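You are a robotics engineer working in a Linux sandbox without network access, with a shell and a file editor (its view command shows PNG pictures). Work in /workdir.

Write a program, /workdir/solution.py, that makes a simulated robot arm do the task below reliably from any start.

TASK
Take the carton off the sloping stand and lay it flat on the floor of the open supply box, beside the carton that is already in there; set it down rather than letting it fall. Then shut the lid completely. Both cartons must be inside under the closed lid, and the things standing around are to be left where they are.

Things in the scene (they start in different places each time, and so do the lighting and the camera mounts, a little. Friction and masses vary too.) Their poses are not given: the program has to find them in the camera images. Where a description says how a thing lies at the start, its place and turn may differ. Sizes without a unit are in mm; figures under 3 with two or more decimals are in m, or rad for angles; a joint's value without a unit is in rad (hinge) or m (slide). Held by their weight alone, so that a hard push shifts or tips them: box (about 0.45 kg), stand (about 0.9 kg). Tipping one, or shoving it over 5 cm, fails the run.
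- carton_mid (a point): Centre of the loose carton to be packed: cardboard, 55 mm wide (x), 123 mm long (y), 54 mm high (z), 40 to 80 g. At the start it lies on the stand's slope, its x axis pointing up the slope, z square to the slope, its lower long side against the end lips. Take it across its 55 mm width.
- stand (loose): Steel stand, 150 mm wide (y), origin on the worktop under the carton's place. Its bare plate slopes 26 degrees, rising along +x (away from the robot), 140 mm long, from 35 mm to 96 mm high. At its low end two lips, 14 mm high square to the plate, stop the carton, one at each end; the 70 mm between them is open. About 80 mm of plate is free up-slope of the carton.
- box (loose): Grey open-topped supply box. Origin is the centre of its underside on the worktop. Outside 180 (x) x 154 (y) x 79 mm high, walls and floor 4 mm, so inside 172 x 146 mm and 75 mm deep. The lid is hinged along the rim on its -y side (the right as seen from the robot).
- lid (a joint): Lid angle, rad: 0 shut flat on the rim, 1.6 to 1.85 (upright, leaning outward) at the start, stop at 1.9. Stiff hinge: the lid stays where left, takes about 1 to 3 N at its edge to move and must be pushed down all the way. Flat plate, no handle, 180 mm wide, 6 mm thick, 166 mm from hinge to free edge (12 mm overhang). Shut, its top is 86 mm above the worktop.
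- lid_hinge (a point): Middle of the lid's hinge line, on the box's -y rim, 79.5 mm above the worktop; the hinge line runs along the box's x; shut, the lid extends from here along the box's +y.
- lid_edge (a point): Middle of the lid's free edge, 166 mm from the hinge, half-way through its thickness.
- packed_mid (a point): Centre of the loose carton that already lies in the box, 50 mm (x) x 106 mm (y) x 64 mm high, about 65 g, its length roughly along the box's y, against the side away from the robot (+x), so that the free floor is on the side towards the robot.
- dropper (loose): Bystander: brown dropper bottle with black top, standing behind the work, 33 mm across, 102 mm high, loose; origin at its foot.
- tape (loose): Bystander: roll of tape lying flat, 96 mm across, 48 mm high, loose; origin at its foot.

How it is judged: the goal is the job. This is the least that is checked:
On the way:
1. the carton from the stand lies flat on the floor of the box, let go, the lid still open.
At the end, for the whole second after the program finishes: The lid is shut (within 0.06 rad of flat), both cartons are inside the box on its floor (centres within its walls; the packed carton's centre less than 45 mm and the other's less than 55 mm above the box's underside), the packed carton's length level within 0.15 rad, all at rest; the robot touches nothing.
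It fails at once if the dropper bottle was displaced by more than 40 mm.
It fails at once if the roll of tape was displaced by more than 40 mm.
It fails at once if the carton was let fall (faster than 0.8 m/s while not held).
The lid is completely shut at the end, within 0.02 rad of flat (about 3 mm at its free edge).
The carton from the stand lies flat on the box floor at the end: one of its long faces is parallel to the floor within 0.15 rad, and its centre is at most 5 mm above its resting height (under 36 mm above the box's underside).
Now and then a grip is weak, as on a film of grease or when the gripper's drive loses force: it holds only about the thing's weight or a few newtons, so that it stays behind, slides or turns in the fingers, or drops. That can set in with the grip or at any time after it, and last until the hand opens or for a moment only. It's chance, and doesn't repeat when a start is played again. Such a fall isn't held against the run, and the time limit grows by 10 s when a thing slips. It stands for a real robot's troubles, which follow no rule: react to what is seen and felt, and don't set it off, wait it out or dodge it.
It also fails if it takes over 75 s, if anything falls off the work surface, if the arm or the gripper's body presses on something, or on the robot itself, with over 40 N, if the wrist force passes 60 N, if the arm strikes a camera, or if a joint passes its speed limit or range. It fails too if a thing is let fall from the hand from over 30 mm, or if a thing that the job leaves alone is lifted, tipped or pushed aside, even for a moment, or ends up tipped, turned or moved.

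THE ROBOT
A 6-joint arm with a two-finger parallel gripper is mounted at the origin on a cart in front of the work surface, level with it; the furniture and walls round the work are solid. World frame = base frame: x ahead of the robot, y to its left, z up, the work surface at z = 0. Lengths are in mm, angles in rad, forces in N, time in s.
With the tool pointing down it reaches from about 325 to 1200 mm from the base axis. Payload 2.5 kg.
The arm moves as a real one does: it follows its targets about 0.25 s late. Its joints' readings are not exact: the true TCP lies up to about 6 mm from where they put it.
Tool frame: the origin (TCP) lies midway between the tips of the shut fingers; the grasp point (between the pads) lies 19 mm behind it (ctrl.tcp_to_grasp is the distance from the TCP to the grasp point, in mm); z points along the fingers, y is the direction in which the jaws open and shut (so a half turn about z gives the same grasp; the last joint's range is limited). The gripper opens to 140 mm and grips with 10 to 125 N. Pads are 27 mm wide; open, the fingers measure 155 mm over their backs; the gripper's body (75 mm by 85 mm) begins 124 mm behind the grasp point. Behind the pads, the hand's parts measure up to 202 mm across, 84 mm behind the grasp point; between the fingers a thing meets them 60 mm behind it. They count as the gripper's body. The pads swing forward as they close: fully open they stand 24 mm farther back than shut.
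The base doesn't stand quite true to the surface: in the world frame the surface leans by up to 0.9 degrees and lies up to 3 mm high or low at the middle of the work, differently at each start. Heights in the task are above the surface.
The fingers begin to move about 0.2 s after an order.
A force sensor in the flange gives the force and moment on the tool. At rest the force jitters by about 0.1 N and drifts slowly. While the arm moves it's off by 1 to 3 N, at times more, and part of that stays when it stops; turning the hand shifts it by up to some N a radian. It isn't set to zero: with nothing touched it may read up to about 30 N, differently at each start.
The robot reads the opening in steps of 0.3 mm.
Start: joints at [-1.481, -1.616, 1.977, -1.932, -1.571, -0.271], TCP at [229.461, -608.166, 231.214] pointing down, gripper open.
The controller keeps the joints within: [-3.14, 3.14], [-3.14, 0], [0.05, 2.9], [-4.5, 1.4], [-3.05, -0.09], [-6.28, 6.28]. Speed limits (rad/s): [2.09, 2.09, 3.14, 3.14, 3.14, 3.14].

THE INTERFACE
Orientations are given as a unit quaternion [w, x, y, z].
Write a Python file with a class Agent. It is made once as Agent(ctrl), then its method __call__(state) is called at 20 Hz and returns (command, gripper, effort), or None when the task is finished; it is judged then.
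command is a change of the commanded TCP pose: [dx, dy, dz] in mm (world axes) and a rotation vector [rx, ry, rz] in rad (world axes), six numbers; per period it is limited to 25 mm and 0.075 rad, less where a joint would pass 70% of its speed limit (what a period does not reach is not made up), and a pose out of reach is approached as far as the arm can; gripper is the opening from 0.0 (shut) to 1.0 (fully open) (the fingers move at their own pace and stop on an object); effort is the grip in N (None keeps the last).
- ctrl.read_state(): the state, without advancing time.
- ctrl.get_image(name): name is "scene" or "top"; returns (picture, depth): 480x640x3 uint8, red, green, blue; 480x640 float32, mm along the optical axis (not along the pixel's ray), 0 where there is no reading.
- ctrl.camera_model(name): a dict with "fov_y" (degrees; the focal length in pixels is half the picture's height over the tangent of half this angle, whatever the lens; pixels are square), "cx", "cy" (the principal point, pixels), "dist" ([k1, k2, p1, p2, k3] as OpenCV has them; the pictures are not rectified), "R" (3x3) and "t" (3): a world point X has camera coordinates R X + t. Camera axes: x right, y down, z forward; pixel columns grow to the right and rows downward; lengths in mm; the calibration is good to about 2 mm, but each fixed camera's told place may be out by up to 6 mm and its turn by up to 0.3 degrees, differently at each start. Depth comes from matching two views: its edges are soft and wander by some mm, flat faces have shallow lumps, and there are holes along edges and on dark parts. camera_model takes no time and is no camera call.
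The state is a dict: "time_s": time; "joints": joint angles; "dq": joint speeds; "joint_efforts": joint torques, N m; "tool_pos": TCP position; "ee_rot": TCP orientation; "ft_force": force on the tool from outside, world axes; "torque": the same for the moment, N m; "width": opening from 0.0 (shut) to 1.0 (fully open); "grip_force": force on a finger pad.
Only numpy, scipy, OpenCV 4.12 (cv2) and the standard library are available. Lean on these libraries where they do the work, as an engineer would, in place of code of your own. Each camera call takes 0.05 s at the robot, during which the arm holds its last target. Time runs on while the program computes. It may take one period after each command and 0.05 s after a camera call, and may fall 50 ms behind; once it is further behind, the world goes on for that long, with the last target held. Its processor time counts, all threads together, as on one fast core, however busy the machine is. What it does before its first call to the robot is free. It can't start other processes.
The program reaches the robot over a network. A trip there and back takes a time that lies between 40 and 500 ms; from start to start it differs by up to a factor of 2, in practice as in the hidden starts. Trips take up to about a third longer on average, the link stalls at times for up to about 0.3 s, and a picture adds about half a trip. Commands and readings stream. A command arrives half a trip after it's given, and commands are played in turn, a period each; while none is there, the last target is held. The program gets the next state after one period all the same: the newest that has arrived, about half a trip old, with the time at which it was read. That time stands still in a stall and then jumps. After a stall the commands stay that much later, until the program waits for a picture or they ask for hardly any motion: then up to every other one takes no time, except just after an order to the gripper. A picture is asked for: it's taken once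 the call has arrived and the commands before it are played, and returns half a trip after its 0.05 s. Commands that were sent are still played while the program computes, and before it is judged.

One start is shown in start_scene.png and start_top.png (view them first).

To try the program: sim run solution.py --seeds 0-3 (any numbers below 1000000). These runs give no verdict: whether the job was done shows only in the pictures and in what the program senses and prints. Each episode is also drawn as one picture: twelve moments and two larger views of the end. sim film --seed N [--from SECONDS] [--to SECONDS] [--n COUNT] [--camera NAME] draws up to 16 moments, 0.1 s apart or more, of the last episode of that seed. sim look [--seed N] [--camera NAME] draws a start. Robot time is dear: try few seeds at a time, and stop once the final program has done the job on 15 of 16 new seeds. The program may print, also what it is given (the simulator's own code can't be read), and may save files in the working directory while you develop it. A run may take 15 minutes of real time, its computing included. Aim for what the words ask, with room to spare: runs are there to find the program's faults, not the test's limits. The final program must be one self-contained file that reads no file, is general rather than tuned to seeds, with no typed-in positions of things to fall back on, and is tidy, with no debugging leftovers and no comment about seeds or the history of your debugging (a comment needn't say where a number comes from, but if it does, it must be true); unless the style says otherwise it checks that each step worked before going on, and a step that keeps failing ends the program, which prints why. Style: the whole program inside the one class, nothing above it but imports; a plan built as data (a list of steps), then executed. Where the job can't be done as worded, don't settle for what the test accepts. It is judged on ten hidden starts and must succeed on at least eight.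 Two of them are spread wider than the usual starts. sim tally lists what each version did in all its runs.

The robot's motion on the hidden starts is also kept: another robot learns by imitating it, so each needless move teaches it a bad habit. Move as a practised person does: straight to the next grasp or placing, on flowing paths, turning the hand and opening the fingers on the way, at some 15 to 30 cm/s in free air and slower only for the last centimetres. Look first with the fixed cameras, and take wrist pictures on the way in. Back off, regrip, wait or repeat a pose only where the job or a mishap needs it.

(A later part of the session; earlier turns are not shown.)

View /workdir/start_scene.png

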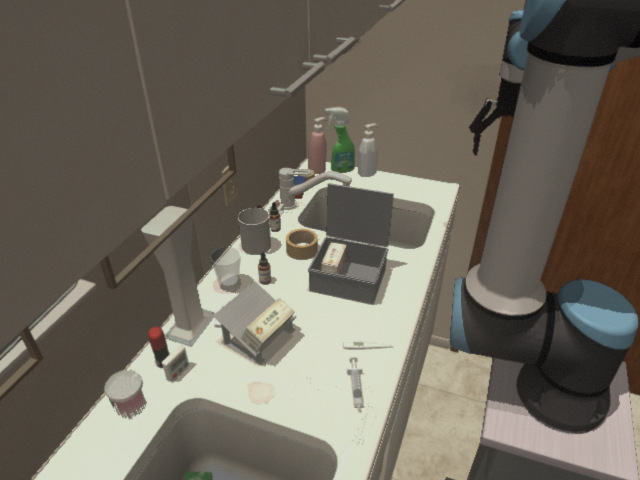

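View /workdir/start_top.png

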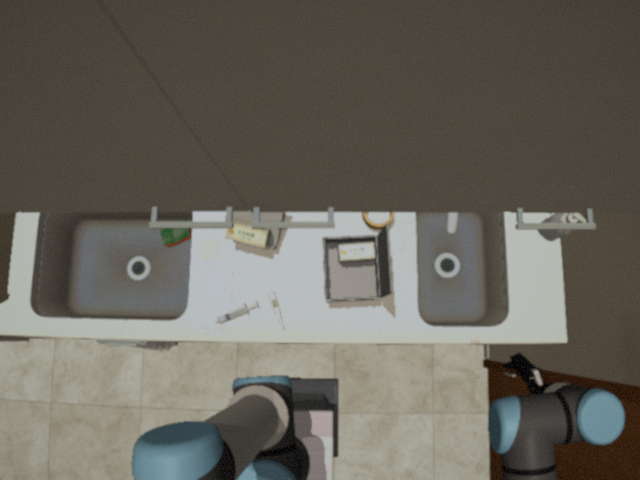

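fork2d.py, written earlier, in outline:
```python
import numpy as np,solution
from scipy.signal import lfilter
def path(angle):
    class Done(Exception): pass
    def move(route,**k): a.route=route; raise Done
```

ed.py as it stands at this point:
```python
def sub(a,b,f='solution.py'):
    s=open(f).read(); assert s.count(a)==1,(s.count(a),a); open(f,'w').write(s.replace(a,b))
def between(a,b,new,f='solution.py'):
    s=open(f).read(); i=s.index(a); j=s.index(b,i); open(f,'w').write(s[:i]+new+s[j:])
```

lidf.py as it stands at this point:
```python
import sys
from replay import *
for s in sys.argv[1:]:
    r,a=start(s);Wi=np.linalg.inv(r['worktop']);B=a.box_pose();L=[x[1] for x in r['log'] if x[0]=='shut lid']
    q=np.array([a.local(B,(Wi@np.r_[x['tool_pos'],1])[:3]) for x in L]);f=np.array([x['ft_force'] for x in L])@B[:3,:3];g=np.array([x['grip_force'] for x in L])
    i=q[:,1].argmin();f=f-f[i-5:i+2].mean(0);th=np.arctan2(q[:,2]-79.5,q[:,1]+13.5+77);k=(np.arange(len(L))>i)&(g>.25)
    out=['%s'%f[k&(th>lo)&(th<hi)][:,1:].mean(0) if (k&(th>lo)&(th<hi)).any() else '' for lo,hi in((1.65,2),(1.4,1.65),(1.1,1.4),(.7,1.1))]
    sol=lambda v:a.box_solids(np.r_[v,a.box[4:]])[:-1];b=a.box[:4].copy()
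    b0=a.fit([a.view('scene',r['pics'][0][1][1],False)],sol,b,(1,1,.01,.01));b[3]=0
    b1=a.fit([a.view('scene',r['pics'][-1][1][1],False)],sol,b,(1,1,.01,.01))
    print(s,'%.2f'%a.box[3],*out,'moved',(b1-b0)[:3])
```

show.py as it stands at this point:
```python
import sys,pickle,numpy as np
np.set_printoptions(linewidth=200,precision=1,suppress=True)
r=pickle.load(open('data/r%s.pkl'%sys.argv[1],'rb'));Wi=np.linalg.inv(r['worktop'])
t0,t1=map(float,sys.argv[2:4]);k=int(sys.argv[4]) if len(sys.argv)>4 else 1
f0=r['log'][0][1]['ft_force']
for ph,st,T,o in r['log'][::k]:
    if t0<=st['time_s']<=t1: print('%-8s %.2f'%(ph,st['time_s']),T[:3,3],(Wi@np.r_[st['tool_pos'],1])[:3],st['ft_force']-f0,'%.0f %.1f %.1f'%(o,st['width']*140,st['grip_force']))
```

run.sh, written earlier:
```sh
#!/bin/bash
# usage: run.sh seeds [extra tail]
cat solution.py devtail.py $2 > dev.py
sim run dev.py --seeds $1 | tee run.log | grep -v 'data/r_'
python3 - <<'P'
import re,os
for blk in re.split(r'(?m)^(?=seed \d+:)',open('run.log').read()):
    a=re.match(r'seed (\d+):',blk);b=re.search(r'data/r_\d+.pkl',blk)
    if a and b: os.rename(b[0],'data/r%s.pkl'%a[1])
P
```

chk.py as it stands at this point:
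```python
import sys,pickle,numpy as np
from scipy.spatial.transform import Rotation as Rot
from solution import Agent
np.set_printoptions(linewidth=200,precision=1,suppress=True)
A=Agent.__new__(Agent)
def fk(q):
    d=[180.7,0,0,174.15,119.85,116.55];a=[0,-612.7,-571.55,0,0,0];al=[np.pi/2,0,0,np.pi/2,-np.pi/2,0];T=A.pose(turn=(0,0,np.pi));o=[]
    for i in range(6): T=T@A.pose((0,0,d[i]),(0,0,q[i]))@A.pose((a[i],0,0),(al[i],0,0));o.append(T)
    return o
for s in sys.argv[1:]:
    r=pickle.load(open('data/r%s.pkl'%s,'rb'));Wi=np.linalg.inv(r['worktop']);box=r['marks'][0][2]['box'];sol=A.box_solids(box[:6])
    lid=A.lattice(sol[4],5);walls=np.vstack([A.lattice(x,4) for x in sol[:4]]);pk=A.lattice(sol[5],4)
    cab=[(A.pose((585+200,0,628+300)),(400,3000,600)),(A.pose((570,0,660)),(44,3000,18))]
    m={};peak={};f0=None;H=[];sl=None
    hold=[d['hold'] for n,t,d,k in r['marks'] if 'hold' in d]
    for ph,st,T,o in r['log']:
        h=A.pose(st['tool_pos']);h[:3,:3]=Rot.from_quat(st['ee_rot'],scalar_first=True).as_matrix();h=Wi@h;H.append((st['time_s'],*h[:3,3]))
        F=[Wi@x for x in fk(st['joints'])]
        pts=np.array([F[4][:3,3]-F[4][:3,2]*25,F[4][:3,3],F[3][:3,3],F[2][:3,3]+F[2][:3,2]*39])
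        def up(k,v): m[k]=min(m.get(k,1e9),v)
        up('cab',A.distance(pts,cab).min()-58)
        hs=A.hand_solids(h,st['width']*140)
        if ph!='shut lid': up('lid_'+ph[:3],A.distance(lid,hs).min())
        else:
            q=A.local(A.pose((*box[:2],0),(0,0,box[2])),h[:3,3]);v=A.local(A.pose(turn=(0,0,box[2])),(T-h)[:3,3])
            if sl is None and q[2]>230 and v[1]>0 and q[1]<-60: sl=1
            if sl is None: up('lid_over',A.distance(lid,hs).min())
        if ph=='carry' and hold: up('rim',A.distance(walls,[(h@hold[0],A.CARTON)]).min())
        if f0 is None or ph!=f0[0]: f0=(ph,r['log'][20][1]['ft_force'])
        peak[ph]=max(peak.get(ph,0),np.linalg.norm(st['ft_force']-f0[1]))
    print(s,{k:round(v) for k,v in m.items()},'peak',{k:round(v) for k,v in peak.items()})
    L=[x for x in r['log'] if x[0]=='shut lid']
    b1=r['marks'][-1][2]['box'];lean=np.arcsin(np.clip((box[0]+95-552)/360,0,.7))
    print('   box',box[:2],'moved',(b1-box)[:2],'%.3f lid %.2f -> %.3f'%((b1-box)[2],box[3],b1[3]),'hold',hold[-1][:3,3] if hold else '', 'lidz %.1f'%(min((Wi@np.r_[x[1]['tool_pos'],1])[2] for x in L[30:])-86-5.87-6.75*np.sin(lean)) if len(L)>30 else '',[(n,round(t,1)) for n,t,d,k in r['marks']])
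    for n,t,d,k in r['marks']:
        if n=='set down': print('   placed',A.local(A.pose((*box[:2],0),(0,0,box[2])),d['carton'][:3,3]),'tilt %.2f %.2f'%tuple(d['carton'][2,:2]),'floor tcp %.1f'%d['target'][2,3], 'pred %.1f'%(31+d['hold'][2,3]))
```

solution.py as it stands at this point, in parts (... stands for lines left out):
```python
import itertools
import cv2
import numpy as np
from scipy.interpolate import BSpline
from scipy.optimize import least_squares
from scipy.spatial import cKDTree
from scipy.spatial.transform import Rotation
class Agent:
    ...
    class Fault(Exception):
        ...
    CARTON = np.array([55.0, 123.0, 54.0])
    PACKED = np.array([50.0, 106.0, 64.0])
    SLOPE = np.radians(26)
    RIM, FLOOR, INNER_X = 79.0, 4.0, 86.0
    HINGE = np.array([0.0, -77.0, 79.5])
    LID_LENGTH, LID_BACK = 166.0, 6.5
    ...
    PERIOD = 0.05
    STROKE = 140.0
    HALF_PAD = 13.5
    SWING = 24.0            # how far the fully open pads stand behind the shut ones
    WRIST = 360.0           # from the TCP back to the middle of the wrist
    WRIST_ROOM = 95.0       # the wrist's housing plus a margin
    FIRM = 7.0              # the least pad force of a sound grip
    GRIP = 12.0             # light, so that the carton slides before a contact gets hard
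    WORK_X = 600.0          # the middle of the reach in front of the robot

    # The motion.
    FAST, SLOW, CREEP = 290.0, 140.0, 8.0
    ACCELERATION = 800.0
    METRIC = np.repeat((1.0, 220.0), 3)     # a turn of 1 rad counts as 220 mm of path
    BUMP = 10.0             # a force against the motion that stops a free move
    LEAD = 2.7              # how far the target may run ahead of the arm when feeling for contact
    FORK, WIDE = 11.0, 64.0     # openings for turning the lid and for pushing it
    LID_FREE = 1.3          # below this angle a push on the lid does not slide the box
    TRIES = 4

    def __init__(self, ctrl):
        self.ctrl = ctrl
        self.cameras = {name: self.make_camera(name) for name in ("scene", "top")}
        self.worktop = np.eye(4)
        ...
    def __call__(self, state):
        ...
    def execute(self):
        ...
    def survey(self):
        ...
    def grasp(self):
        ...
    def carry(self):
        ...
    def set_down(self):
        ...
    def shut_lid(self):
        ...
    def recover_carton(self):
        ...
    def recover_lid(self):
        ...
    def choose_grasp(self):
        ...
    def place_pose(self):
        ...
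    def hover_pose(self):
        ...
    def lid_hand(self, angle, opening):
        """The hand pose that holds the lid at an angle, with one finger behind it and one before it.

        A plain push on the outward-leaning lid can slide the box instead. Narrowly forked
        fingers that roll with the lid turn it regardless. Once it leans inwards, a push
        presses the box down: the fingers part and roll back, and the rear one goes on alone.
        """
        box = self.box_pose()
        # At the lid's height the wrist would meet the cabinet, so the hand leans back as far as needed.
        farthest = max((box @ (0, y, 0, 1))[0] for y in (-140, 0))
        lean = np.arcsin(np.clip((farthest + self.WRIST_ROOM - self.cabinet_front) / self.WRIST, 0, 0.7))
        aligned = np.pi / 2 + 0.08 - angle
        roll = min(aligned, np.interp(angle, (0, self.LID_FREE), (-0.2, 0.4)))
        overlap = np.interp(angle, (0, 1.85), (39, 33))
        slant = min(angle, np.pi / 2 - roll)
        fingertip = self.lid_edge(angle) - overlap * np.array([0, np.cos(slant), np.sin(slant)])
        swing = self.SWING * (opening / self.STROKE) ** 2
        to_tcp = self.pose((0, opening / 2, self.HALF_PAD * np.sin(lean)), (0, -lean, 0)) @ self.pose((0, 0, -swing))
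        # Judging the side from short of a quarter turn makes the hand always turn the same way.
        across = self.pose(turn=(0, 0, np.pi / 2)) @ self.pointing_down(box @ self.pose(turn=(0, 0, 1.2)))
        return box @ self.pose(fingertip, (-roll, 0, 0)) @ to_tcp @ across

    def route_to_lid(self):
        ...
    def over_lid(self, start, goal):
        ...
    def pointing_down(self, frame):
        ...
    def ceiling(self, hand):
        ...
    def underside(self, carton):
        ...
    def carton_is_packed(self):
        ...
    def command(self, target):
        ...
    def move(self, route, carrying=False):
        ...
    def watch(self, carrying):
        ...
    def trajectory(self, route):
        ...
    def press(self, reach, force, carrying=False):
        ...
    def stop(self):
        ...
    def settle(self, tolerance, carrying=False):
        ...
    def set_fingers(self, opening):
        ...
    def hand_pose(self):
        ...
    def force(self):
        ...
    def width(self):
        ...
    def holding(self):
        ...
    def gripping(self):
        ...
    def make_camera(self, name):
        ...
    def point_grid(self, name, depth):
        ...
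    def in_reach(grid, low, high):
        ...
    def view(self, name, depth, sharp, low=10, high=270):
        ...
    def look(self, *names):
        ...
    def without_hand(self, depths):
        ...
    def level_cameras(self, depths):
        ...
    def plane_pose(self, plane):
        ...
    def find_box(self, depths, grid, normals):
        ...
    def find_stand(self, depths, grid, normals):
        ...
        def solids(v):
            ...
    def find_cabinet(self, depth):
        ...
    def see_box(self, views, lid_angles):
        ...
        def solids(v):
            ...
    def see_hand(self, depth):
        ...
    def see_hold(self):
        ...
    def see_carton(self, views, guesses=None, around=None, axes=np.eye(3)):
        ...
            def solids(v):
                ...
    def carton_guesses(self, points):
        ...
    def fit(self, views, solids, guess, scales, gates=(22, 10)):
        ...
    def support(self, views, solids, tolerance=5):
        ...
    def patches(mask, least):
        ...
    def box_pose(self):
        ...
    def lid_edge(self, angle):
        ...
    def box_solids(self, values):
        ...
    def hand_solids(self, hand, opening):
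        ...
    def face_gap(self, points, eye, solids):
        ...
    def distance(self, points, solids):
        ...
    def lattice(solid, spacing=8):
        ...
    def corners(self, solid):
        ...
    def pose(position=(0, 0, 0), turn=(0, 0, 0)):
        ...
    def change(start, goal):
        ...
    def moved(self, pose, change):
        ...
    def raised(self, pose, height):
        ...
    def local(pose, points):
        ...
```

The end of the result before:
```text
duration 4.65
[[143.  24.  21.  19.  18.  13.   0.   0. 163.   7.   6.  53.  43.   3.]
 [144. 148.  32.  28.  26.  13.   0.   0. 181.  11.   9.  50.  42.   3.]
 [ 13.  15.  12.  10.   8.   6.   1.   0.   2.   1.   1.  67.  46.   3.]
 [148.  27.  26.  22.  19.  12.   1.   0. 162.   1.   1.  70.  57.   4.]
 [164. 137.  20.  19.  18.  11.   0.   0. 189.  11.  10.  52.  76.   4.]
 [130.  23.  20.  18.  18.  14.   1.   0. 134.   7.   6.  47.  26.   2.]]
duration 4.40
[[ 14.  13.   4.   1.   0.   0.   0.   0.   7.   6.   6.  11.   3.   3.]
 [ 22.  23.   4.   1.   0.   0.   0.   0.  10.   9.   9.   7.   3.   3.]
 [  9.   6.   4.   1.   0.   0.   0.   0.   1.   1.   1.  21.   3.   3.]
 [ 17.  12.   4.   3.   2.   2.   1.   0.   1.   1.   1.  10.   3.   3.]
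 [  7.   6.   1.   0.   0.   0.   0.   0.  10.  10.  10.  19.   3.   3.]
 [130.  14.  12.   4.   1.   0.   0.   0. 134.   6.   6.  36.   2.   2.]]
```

```bash
cd /workdir; sed -i 's/,0,30),0)/,0,13),0)/' fork2d.py; sed -i '/^for a in(1.85/,$d' fork2d.py; cat > fs.py <<'E'
import sys,types
import fork2d;from fork2d import *
src=open('solution.py').read()
V={'base':[],
 'w9':[('FORK, WIDE = 11.0','FORK, WIDE = 9.0')],
 'out':[('(0, 1.85), (39, 33)','(0, 1.3, 1.85), (39, 30, 36)')],
 'out w9':[('FORK, WIDE = 11.0','FORK, WIDE = 9.0'),('(0, 1.85), (39, 33)','(0, 1.3, 1.85), (39, 30, 36)')],
 'out2 w10':[('FORK, WIDE = 11.0','FORK, WIDE = 10.0'),('(0, 1.85), (39, 33)','(0, 1.3, 1.85), (39, 30, 42)')],
 'flat 1.4':[('FORK, WIDE = 11.0','FORK, WIDE = 10.0'),('(0, 1.85), (39, 33)','(0, 1.4, 1.85), (42, 33, 38)'),('LID_FREE = 1.3','LID_FREE = 1.4')]}
def run(n):
    s=src
    for a,b in V[n]: assert a in s; s=s.replace(a,b)
    m=types.ModuleType('m');exec(s,m.__dict__);fork2d.solution=m
    X=path(1.85);x,th,f=sim(X,1.85,mu,E[:,2:],E[:,:1],E[:,1:2]);return n+'\n'+str(np.hstack([x,f[:,[2,3,5,6,7]]]))
from multiprocessing import Pool
with Pool(4) as p: print('\n'.join(p.map(run,V)))
E
python3 fs.py
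```

```text
duration 4.65
duration 4.65
duration 4.65
duration 4.60
duration 4.65
duration 4.65
base
[[141.  25.  21.  19.  18.  13.   0.   0.  28.  28.   8.   3.   3.]
 [149. 146.  32.  28.  26.  13.   0.   0.  27.  27.   3.   3.   3.]
 [134.  16.  12.  10.   8.   6.   1.   0.  29.  29.  20.   3.   3.]
 [146. 143.  26.  22.  19.  12.   1.   0.  36.  36.   4.   4.   4.]
 [164. 135. 128.  19.  18.  11.   0.   0.  29.  34.  25.   4.   4.]
 [140.  24.  20.  18.  18.  14.   1.   0.  20.  20.   9.   2.   2.]]
w9
[[141. 132.  19.  16.  12.   7.   0.   0.  28.  28.  28.   3.   3.]
 [148. 144.  26.  21.  17.  12.   0.   0.  28.  28.  15.   3.   3.]
 [134. 128.  12.  10.   8.   5.   0.   0.  29.  29.  29.  29.  29.]
 [147. 144. 139.  22.  17.   9.   1.   0.  32.  37.  21.   4.   4.]
 [137. 134.  15.  13.  10.   6.   0.   0.  35.  35.  35.  22.  20.]
 [139.  21.  17.  14.  11.   7.   1.   0.  20.  20.  18.   2.   2.]]
out
[[ 41.  22.  20.  20.  20.  18.   2.   0.  27.  27.  20.   3.   3.]
 [145.  34.  32.  30.  31.  27.   5.   0.  27.  27.  17.   3.   3.]
 [ 18.  15.  12.  10.   9.   6.   1.   0.  28.  28.  13.   3.   3.]
 [141.  26.  24.  21.  20.  19.  12.   0.  35.  35.  18.   4.   4.]
 [134. 126.  18.  19.  19.  17.   0.   0.  33.  33.  32.   4.   4.]
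 [130.  25.  20.  19.  20.  17.   1.   0.  19.  18.  12.   2.   2.]]
out w9
[[ 22.  16.  14.  12.  10.   6.   2.   0.  28.  28.  16.   3.   3.]
 [ 33.  23.  20.  18.  17.  16.   5.   0.  27.  27.  16.   3.   3.]
 [  9.  10.   8.   7.   5.   3.   0.   0.  29.  29.  29.  28.  28.]
 [139.  20.  19.  17.  13.  12.  10.   0.  37.  37.   7.   4.   4.]
 [126.  11.  10.  10.   8.   5.   0.   0.  35.  35.  35.   8.   5.]
 [ 90.  15.  13.  11.   9.   6.   1.   0.  19.  19.  11.   2.   2.]]
out2 w10
[[ 15.  13.  14.  14.  15.  14.   4.   0.  11.  19.  15.   3.   3.]
 [ 24.  22.  23.  23.  22.  22.   6.   0.  15.  16.  13.   3.   3.]
 [  7.   3.   2.   2.   3.   6.   6.   6.   9.   7.  16.  18.  18.]
 [ 17.  15.  18.  21.  22.  21.  16.   0.  13.  27.  24.   5.   4.]
 [  7.   8.   8.  10.  11.  11.  11.   0.  10.  13.  22.  13.   4.]
 [105.  14.  13.  13.  13.  13.   1.   0.  11.  11.  10.   2.   2.]]
flat 1.4
[[ 62.  20.  17.  15.  13.  11.   1.   0.  28.  28.  14.   3.   3.]
 [136.  27.  23.  22.  21.  21.   2.   0.  27.  25.  17.   3.   3.]
 [ 24.  15.  12.  10.   8.   5.   0.   0.  28.  28.  28.  12.  10.]
 [136.  25.  23.  20.  16.  13.   7.   0.  36.  36.   5.   4.   4.]
 [129.  14.  14.  13.  11.   8.   0.   0.  34.  34.  25.   4.   4.]
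 [127.  27.  16.  14.  12.  11.   1.   0.  19.  19.  10.   2.   2.]]
```

```bash
cd /workdir; python3 - <<'E'
from ed import *
sub("FORK, WIDE = 11.0","FORK, WIDE = 10.0")
sub("(0, 1.85), (39, 33)","(0, self.LID_FREE), (39, 33)")
sub("""        up('cab'""","""        up('cab'""",'chk.py')
between("        else:\n            q=","        if ph=='carry'","""        else:
            q=A.local(A.pose((*box[:2],0),(0,0,box[2])),h[:3,3])
            if sl is None and st['width']*140<55: sl=1
            if sl is None: up('lid_over',A.distance(lid,hs).min())
""",'chk.py')
sub("'lidz %.1f'%(min((Wi@np.r_[x[1]['tool_pos'],1])[2] for x in L[30:])-86-5.87-6.75*np.sin(lean))","'lidz %.1f'%(min((Wi@np.r_[x[1]['tool_pos'],1])[2] for x in L[30:])-shut)",'chk.py')
sub("    b1=r['marks']","    A.box=box;A.cabinet_front=552;A.target=T;shut=A.lid_hand(0,64)[2,3]\n    b1=r['marks']",'chk.py')
E
./run.sh 1008,10,4; python3 chk.py 1008 10 4; python3 lidf.py 1008 10 4 2>/dev/null; python3 show.py 1008 11.3 17
```

```text
seed 1008: ran (17.96 s, 0.23 s of it while the program computed)
  peaks (forces smoothed over 0.04 s; joint_speed as a share of its limit): {'wrist_N': 27.17, 'joint_speed': 0.39}
  printed:
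    16.4 s: carton packed, lid shut (seen at -0.004 rad).
seed 10: ran (17.73 s, 0.23 s of it while the program computed)
  peaks (forces smoothed over 0.04 s; joint_speed as a share of its limit): {'wrist_N': 23.7, 'joint_speed': 0.39}
  printed:
    16.2 s: carton packed, lid shut (seen at 0.000 rad).
seed 4: ran (19.17 s, 0.25 s of it while the program computed)
  peaks (forces smoothed over 0.04 s; joint_speed as a share of its limit): {'wrist_N': 23.6, 'joint_speed': 0.42}
  printed:
    17.6 s: carton packed, lid shut (seen at -0.011 rad).
seed 4 drawn, picture: /workdir/pics/film_72_4.png
seed 10 drawn, picture: /workdir/pics/film_72_10.png
seed 1008 drawn, picture: /workdir/pics/film_72_1008.png
3 run
1008 {'cab': 46, 'lid_sur': 182, 'lid_gra': 47, 'lid_car': 78, 'rim': 22, 'lid_set': 55, 'lid_over': 20} peak {'survey': 1, 'grasp': 3, 'carry': 3, 'set down': 29, 'shut lid': 25}
   box [ 468.9 -290.3] moved [3.4 8.4] 0.013 lid 1.82 -> -0.004 hold [  1.3  -3.1 -13.9] lidz -0.2 [('survey', 0.4), ('grasp', 4.6), ('carry', 7.1), ('set down', 9.6), ('shut lid', 16.4)]
   placed [-29.2   0.7  33.1] tilt -0.02 0.04 floor tcp 20.2 pred 17.1
10 {'cab': 28, 'lid_sur': 212, 'lid_gra': 53, 'lid_car': 78, 'rim': 24, 'lid_set': 59, 'lid_over': 18} peak {'survey': 1, 'grasp': 3, 'carry': 14, 'set down': 26, 'shut lid': 22}
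   box [ 482.7 -238.6] moved [-1.9  6. ] 0.007 lid 1.83 -> 0.000 hold [  3.2  -3.8 -10. ] lidz -0.5 [('survey', 0.4), ('grasp', 4.6), ('carry', 6.8), ('set down', 9.3), ('shut lid', 16.2)]
   placed [-28.2  -0.1  32.1] tilt 0.04 0.02 floor tcp 23.2 pred 21.0
4 {'cab': 22, 'lid_sur': 309, 'lid_gra': 92, 'lid_car': 64, 'rim': 22, 'lid_set': 48, 'lid_over': 18} peak {'survey': 0, 'grasp': 4, 'carry': 18, 'set down': 25, 'shut lid': 18}
   box [ 618.6 -236.3] moved [0. 0.] 0.000 lid 1.70 -> -0.011 hold [  2.9  -0.2 -12.5] lidz -0.9 [('survey', 0.5), ('grasp', 5.3), ('carry', 7.9), ('set down', 10.4), ('shut lid', 17.6)]
   placed [-25.1   3.8  30.7] tilt 0.00 0.00 floor tcp 22.0 pred 18.5
1008 1.82  [-1.5   8.56] [-0.2   5.35] [0.56 0.42] moved [4.12 9.97 0.02]
10 1.83 [-3.31  1.55] [-2.03  1.46] [-0.86  1.75] [0.72 1.11] moved [ 0.63  6.13 -0.  ]
4 1.70  [-1.67  1.31] [-0.44  1.98] [0.65 1.49] moved [ 2.25  0.41 -0.01]
shut lid 11.31 [ 436.8 -344.4  272.5] [ 436.6 -312.5  219.1] [0.5 1.3 0.4] 64 63.9 0.0
shut lid 11.36 [ 436.9 -352.9  276.7] [ 436.6 -315.3  226.6] [0.2 1.5 0.1] 64 63.9 0.0
shut lid 11.41 [ 437.1 -362.9  279.4] [ 436.7 -318.5  234.1] [-1.   0.8  0.4] 64 63.9 0.0
shut lid 11.46 [ 437.2 -374.4  280.3] [ 436.8 -322.1  241.4] [-0.3  0.8 -0.5] 64 63.9 0.0
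shut lid 11.51 [ 437.4 -385.4  279.9] [ 436.9 -326.4  248.3] [-0.2  2.   0.1] 64 63.9 0.0
shut lid 11.56 [ 437.5 -394.6  278.9] [ 437.  -331.4  254.9] [-1.6  1.6  0.3] 64 63.9 0.0
shut lid 11.61 [ 437.7 -402.   277.2] [ 437.1 -337.3  260.9] [-1.5  1.5  0.8] 64 63.9 0.0
shut lid 11.66 [ 437.9 -407.4  274.6] [ 437.3 -344.2  266. ] [-1.2  1.1  1. ] 64 63.9 0.0
shut lid 11.71 [ 438.1 -410.4  271.2] [ 437.4 -352.2  270.1] [-1.6  0.4  1.6] 64 63.9 0.0
shut lid 11.76 [ 438.3 -410.7  267. ] [ 437.6 -360.9  273.1] [-2.9 -0.2  0.6] 64 63.9 0.0
shut lid 11.81 [ 438.5 -409.7  261.1] [ 437.7 -369.7  275. ] [-1.   0.7  1.4] 64 63.9 0.0
shut lid 11.86 [ 438.8 -408.4  253.4] [ 437.8 -378.3  275.9] [-0.5  0.3  1.2] 64 63.9 0.0
shut lid 11.91 [ 439.2 -407.1  245.8] [ 438.  -386.1  275.8] [-1.8 -0.4  0.2] 64 63.9 0.0
shut lid 11.96 [ 439.5 -405.9  238.7] [ 438.1 -392.7  274.8] [-1.8 -1.7  0.3] 64 63.9 0.0
shut lid 12.01 [ 439.8 -404.8  231.7] [ 438.2 -397.7  272.7] [-1.2 -1.6  0.7] 64 63.9 0.0
shut lid 12.06 [ 440.1 -403.5  224.9] [ 438.3 -401.3  269.7] [-1.1 -1.1  1.4] 64 63.9 0.0
shut lid 12.11 [ 440.5 -401.8  218.1] [ 438.5 -403.7  265.4] [-0.7 -1.1  0.8] 64 63.9 0.0
shut lid 12.16 [ 441.1 -399.4  212.2] [ 438.7 -405.   260.4] [-2.3 -0.   0.1] 64 63.9 0.0
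shut lid 12.21 [ 441.8 -396.8  209.2] [ 438.9 -405.5  254.7] [-0.8 -0.6  1.1] 64 63.9 0.0
shut lid 12.26 [ 442.5 -393.9  209. ] [ 439.2 -405.5  248.5] [-0.7 -0.5 -0. ] 10 63.9 0.0
shut lid 12.31 [ 443.5 -390.1  209.8] [ 439.4 -405.2  242.1] [-1.4 -0.9  0.4] 10 63.9 0.0
shut lid 12.36 [ 444.7 -385.5  210.7] [ 439.8 -404.4  235.7] [-1.3 -1.1  0.1] 10 63.9 0.0
shut lid 12.41 [ 446.  -380.2  211.5] [ 440.1 -403.2  229.4] [-2.  -1.1 -0.4] 10 63.9 0.0
shut lid 12.46 [ 447.4 -374.8  212. ] [ 440.6 -401.6  224. ] [-1.4 -1.1 -0.3] 10 63.9 0.0
shut lid 12.51 [ 448.7 -369.5  212.3] [ 441.1 -399.5  219.7] [-2.6 -1.1 -0.3] 10 63.9 0.0
shut lid 12.56 [ 450.1 -364.1  212.4] [ 441.7 -397.   216.6] [-2.3 -1.5 -0.2] 10 63.1 0.0
shut lid 12.61 [ 451.5 -358.8  212.2] [ 442.5 -393.9  214.5] [-1.4 -1.7 -0.8] 10 52.1 0.0
shut lid 12.66 [ 452.8 -353.4  211.8] [ 443.4 -390.3  213.1] [-0.8 -1.2 -1. ] 10 39.5 0.0
shut lid 12.71 [ 454.2 -348.2  211.3] [ 444.5 -386.4  212.4] [-2.7 -4.1  1.4] 10 27.1 0.7
shut lid 12.76 [ 455.3 -343.8  210.6] [ 445.7 -382.   211.9] [-2.8 -3.6  1.7] 10 14.7 0.6
shut lid 12.81 [ 456.2 -340.3  209.9] [ 446.9 -377.2  211.5] [-2.3 -2.1  2.3] 10 10.1 0.9
shut lid 12.86 [ 457.3 -335.8  208.5] [ 448.3 -372.5  211.4] [-5.8 -2.3 11.1] 10 10.1 5.7
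shut lid 12.91 [ 459.1 -328.9  205.9] [ 449.7 -367.7  211.4] [-7.6 -0.7 14.6] 10 10.1 7.5
shut lid 12.96 [ 461.4 -319.9  202.1] [ 451.1 -362.9  211.3] [-6.8 -0.2 15.9] 10 10.1 8.8
shut lid 13.01 [ 464.  -309.7  197.6] [ 452.4 -358.1  211.1] [-6.4  2.  17.2] 10 10.1 9.6
shut lid 13.06 [ 466.7 -299.4  192.9] [ 453.7 -353.4  210.8] [-6.6  1.4 17.5] 64 10.1 9.4
shut lid 13.11 [ 469.3 -289.3  188.3] [ 455.  -348.5  210.1] [-3.3  0.1 13.5] 64 10.1 7.0
shut lid 13.16 [ 471.5 -280.7  184.5] [ 456.3 -343.   208.7] [-2.1 -1.3  3.6] 64 10.1 1.5
shut lid 13.21 [ 473.1 -274.4  181.6] [ 457.7 -336.4  206.5] [-1.4 -2.4  0.4] 64 10.1 0.8
shut lid 13.26 [ 474.8 -267.8  178.2] [ 459.5 -329.2  204. ] [-1.4 -1.6 -0.3] 64 10.1 0.8
shut lid 13.31 [ 476.7 -260.5  173.9] [ 461.6 -321.2  201. ] [-1.5 -1.   1.2] 64 10.1 0.7
shut lid 13.36 [ 478.5 -253.3  168.9] [ 463.9 -312.9  197.8] [-0.1 -0.9  0.5] 64 10.9 0.7
shut lid 13.41 [ 480.2 -246.5  163.4] [ 466.1 -304.4  194.3] [-0.5 -0.5  0.5] 64 21.9 1.0
shut lid 13.46 [ 481.8 -240.3  157.4] [ 468.1 -296.3  190.8] [-2.1  1.2  0.3] 64 34.6 1.0
shut lid 13.51 [ 483.3 -234.5  151. ] [ 470.1 -288.5  187.2] [-2.1 -0.1  0.8] 64 46.9 1.0
shut lid 13.56 [ 484.6 -229.3  144.2] [ 472.  -280.9  183.4] [-2.1 -0.1  1.9] 64 59.3 1.0
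shut lid 13.61 [ 485.7 -224.8  137.2] [ 473.8 -273.6  179.3] [-2.1 -1.5  2.3] 64 63.9 0.9
shut lid 13.66 [ 486.7 -221.1  130.4] [ 475.6 -266.4  174.8] [-2.4 -1.   2.7] 64 63.9 0.8
shut lid 13.71 [ 487.4 -218.2  123.8] [ 477.3 -259.4  169.8] [-2.7 -1.1  2.7] 64 63.9 0.8
shut lid 13.76 [ 488.  -215.9  117.5] [ 478.9 -252.8  164.4] [-1.8  0.1  2.4] 64 63.9 0.8
shut lid 13.81 [ 488.4 -214.1  111.5] [ 480.3 -246.5  158.5] [-0.9  0.1  2.3] 64 63.9 0.8
shut lid 13.86 [ 488.8 -212.8  106. ] [ 481.7 -240.7  152.5] [-2.6  0.4  1.8] 64 63.9 0.8
shut lid 13.91 [ 489.  -211.9  101.1] [ 483.  -235.4  146.2] [-1.1  0.4  2.6] 64 63.9 0.7
shut lid 13.96 [ 489.2 -211.3   97.2] [ 484.1 -230.7  139.8] [-2.2 -1.5  2.3] 64 63.9 0.7
shut lid 14.01 [ 489.3 -210.9   94.4] [ 485.1 -226.6  133.4] [-2.   0.9  1.9] 64 63.9 0.7
shut lid 14.06 [ 489.3 -210.7   92.9] [ 485.9 -223.1  127.1] [-1.6  0.3  1.7] 64 63.9 0.7
shut lid 14.11 [ 489.3 -210.6   92.4] [ 486.6 -220.3  121.1] [-1.7  0.6  1. ] 64 63.9 0.6
shut lid 14.16 [ 489.3 -210.6   92.4] [ 487.1 -217.9  115.5] [-3.   0.3  1.9] 64 63.9 0.6
shut lid 14.21 [ 489.3 -210.6   92.4] [ 487.6 -216.   110.3] [-2.3 -0.1  0.5] 64 63.9 0.6
shut lid 14.26 [ 489.3 -210.6   92.4] [ 488.  -214.5  105.8] [-2.1 -1.   0.4] 64 63.9 0.5
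shut lid 14.31 [ 489.3 -210.6   92.4] [ 488.2 -213.4  102.1] [-1.5 -1.5  0.8] 64 63.9 0.5
shut lid 14.36 [ 489.3 -210.6   92.4] [ 488.5 -212.7   99.3] [-2.3 -1.3  1.2] 64 63.9 0.5
shut lid 14.41 [ 489.3 -210.6   92.4] [ 488.7 -212.1   97.2] [-2.3 -1.7  0.6] 64 63.9 0.5
shut lid 14.46 [ 489.3 -210.6   92.4] [ 488.9 -211.7   95.8] [-2.2 -1.5  1.2] 64 63.9 0.4
shut lid 14.51 [ 489.3 -210.6   92. ] [ 489.  -211.4   94.7] [-2.6 -1.1  0.8] 64 63.9 0.4
shut lid 14.56 [ 489.3 -210.6   91.6] [ 489.1 -211.2   94. ] [-2.4 -1.1  1.4] 64 63.9 0.4
shut lid 14.61 [ 489.3 -210.6   91.2] [ 489.2 -211.1   93.5] [-2.  -1.2  1.4] 64 63.9 0.4
shut lid 14.66 [ 489.3 -210.6   90.8] [ 489.2 -211.    93.1] [-2.1 -0.8  1.5] 64 63.9 0.4
shut lid 14.71 [ 489.3 -210.6   90.4] [ 489.3 -210.9   92.9] [-1.6 -0.7  1.4] 64 63.9 0.4
shut lid 14.76 [ 489.3 -210.6   90. ] [ 489.3 -210.9   92.6] [-1.7 -0.3  1.3] 64 63.9 0.4
shut lid 14.81 [ 489.3 -210.6   89.7] [ 489.3 -210.8   92.4] [-1.9 -0.7  1.3] 64 63.9 0.4
shut lid 14.86 [ 489.3 -210.6   89.4] [ 489.3 -210.8   92.1] [-2.3 -0.5  1.3] 64 63.9 0.4
shut lid 14.91 [ 489.3 -210.6   89. ] [ 489.3 -210.8   91.7] [-2.  -0.7  1.6] 64 63.9 0.4
shut lid 14.96 [ 489.3 -210.6   88.7] [ 489.3 -210.8   91.4] [-2.1 -0.5  1.4] 64 63.9 0.4
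shut lid 15.01 [ 489.3 -210.6   88.4] [ 489.3 -210.8   91.1] [-2.1 -0.6  1.6] 64 63.9 0.4
shut lid 15.06 [ 489.3 -210.6   88. ] [ 489.3 -210.8   90.7] [-2.4 -0.3  1.1] 64 63.9 0.4
shut lid 15.11 [ 489.3 -210.6   87.7] [ 489.3 -210.8   90.4] [-2.2 -0.6  1.2] 64 63.9 0.4
shut lid 15.16 [ 489.3 -210.6   87.3] [ 489.3 -210.7   90. ] [-2.2 -0.6  1.3] 64 63.9 0.4
shut lid 15.21 [ 489.3 -210.6   87. ] [ 489.3 -210.7   89.7] [-2.1 -0.8  1.2] 64 63.9 0.4
shut lid 15.26 [ 489.3 -210.6   86.6] [ 489.4 -210.7   89.3] [-2.2 -0.6  1.1] 64 63.9 0.4
shut lid 15.31 [ 489.3 -210.6   86.3] [ 489.3 -210.7   89. ] [-2.2 -0.4  1.4] 64 63.9 0.4
shut lid 15.36 [ 489.3 -210.6   85.9] [ 489.3 -210.7   88.6] [-2.4  0.   2.3] 64 63.9 1.1
shut lid 15.41 [ 489.3 -210.6   85.6] [ 489.4 -210.8   88.3] [-4.1  0.7  7. ] 64 63.9 3.3
shut lid 15.46 [ 489.4 -210.8   88.1] [ 489.4 -210.8   88.1] [-6.3  1.9 11.7] 64 63.9 5.8
shut lid 15.51 [ 489.4 -210.8   89.2] [ 489.6 -211.    88. ] [-6.5  2.4 15.9] 64 63.9 7.7
shut lid 15.56 [ 489.4 -210.8   92.1] [ 489.7 -211.1   87.8] [-7.1  3.2 19.7] 64 63.9 9.7
shut lid 15.61 [ 489.4 -210.8   97.1] [ 489.8 -211.2   87.7] [-7.7  3.9 23.5] 64 63.9 11.6
shut lid 15.66 [ 489.4 -210.8  104.1] [ 489.9 -211.3   87.7] [-6.9  4.  22.4] 64 63.9 10.9
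shut lid 15.71 [ 489.4 -210.8  113.1] [ 489.9 -211.3   87.9] [-5.2  3.5 16.1] 64 63.9 7.9
shut lid 15.76 [ 489.4 -210.8  123.2] [ 489.8 -211.1   88.4] [-1.5  1.4  5.4] 64 63.9 2.7
shut lid 15.81 [ 489.4 -210.8  132.2] [ 489.5 -210.9   89.3] [-1.4 -0.1 -0.8] 64 63.9 0.0
shut lid 15.86 [ 489.4 -210.8  139.2] [ 489.3 -210.7   91.2] [-2.2  0.  -1. ] 64 63.9 0.0
shut lid 15.91 [ 489.4 -210.8  144.1] [ 489.3 -210.7   94.6] [-1.4 -0.1 -0.8] 64 63.9 0.0
shut lid 15.96 [ 489.4 -210.8  147.1] [ 489.3 -210.7   99.4] [-2.  -0.2 -1.3] 64 63.9 0.0
shut lid 16.01 [ 489.4 -210.8  148.1] [ 489.4 -210.8  105.4] [-1.5 -0.4 -0.1] 64 63.9 0.0
shut lid 16.06 [ 489.4 -210.8  148.1] [ 489.5 -211.   112.2] [-1.2 -0.2 -0.2] 64 63.9 0.0
shut lid 16.11 [ 489.4 -210.8  148.1] [ 489.6 -211.1  119.2] [-1.9 -0.4 -0.3] 64 63.9 0.0
shut lid 16.16 [ 489.4 -210.8  148.1] [ 489.7 -211.2  125.8] [-2.7 -0.6  0.9] 64 63.9 0.0
shut lid 16.21 [ 489.4 -210.8  148.1] [ 489.8 -211.3  131.5] [-1.5 -0.9  1.1] 64 63.9 0.0
shut lid 16.26 [ 489.4 -210.8  148.1] [ 489.8 -211.3  136.1] [-1.4 -0.7  0.8] 64 63.9 0.0
```

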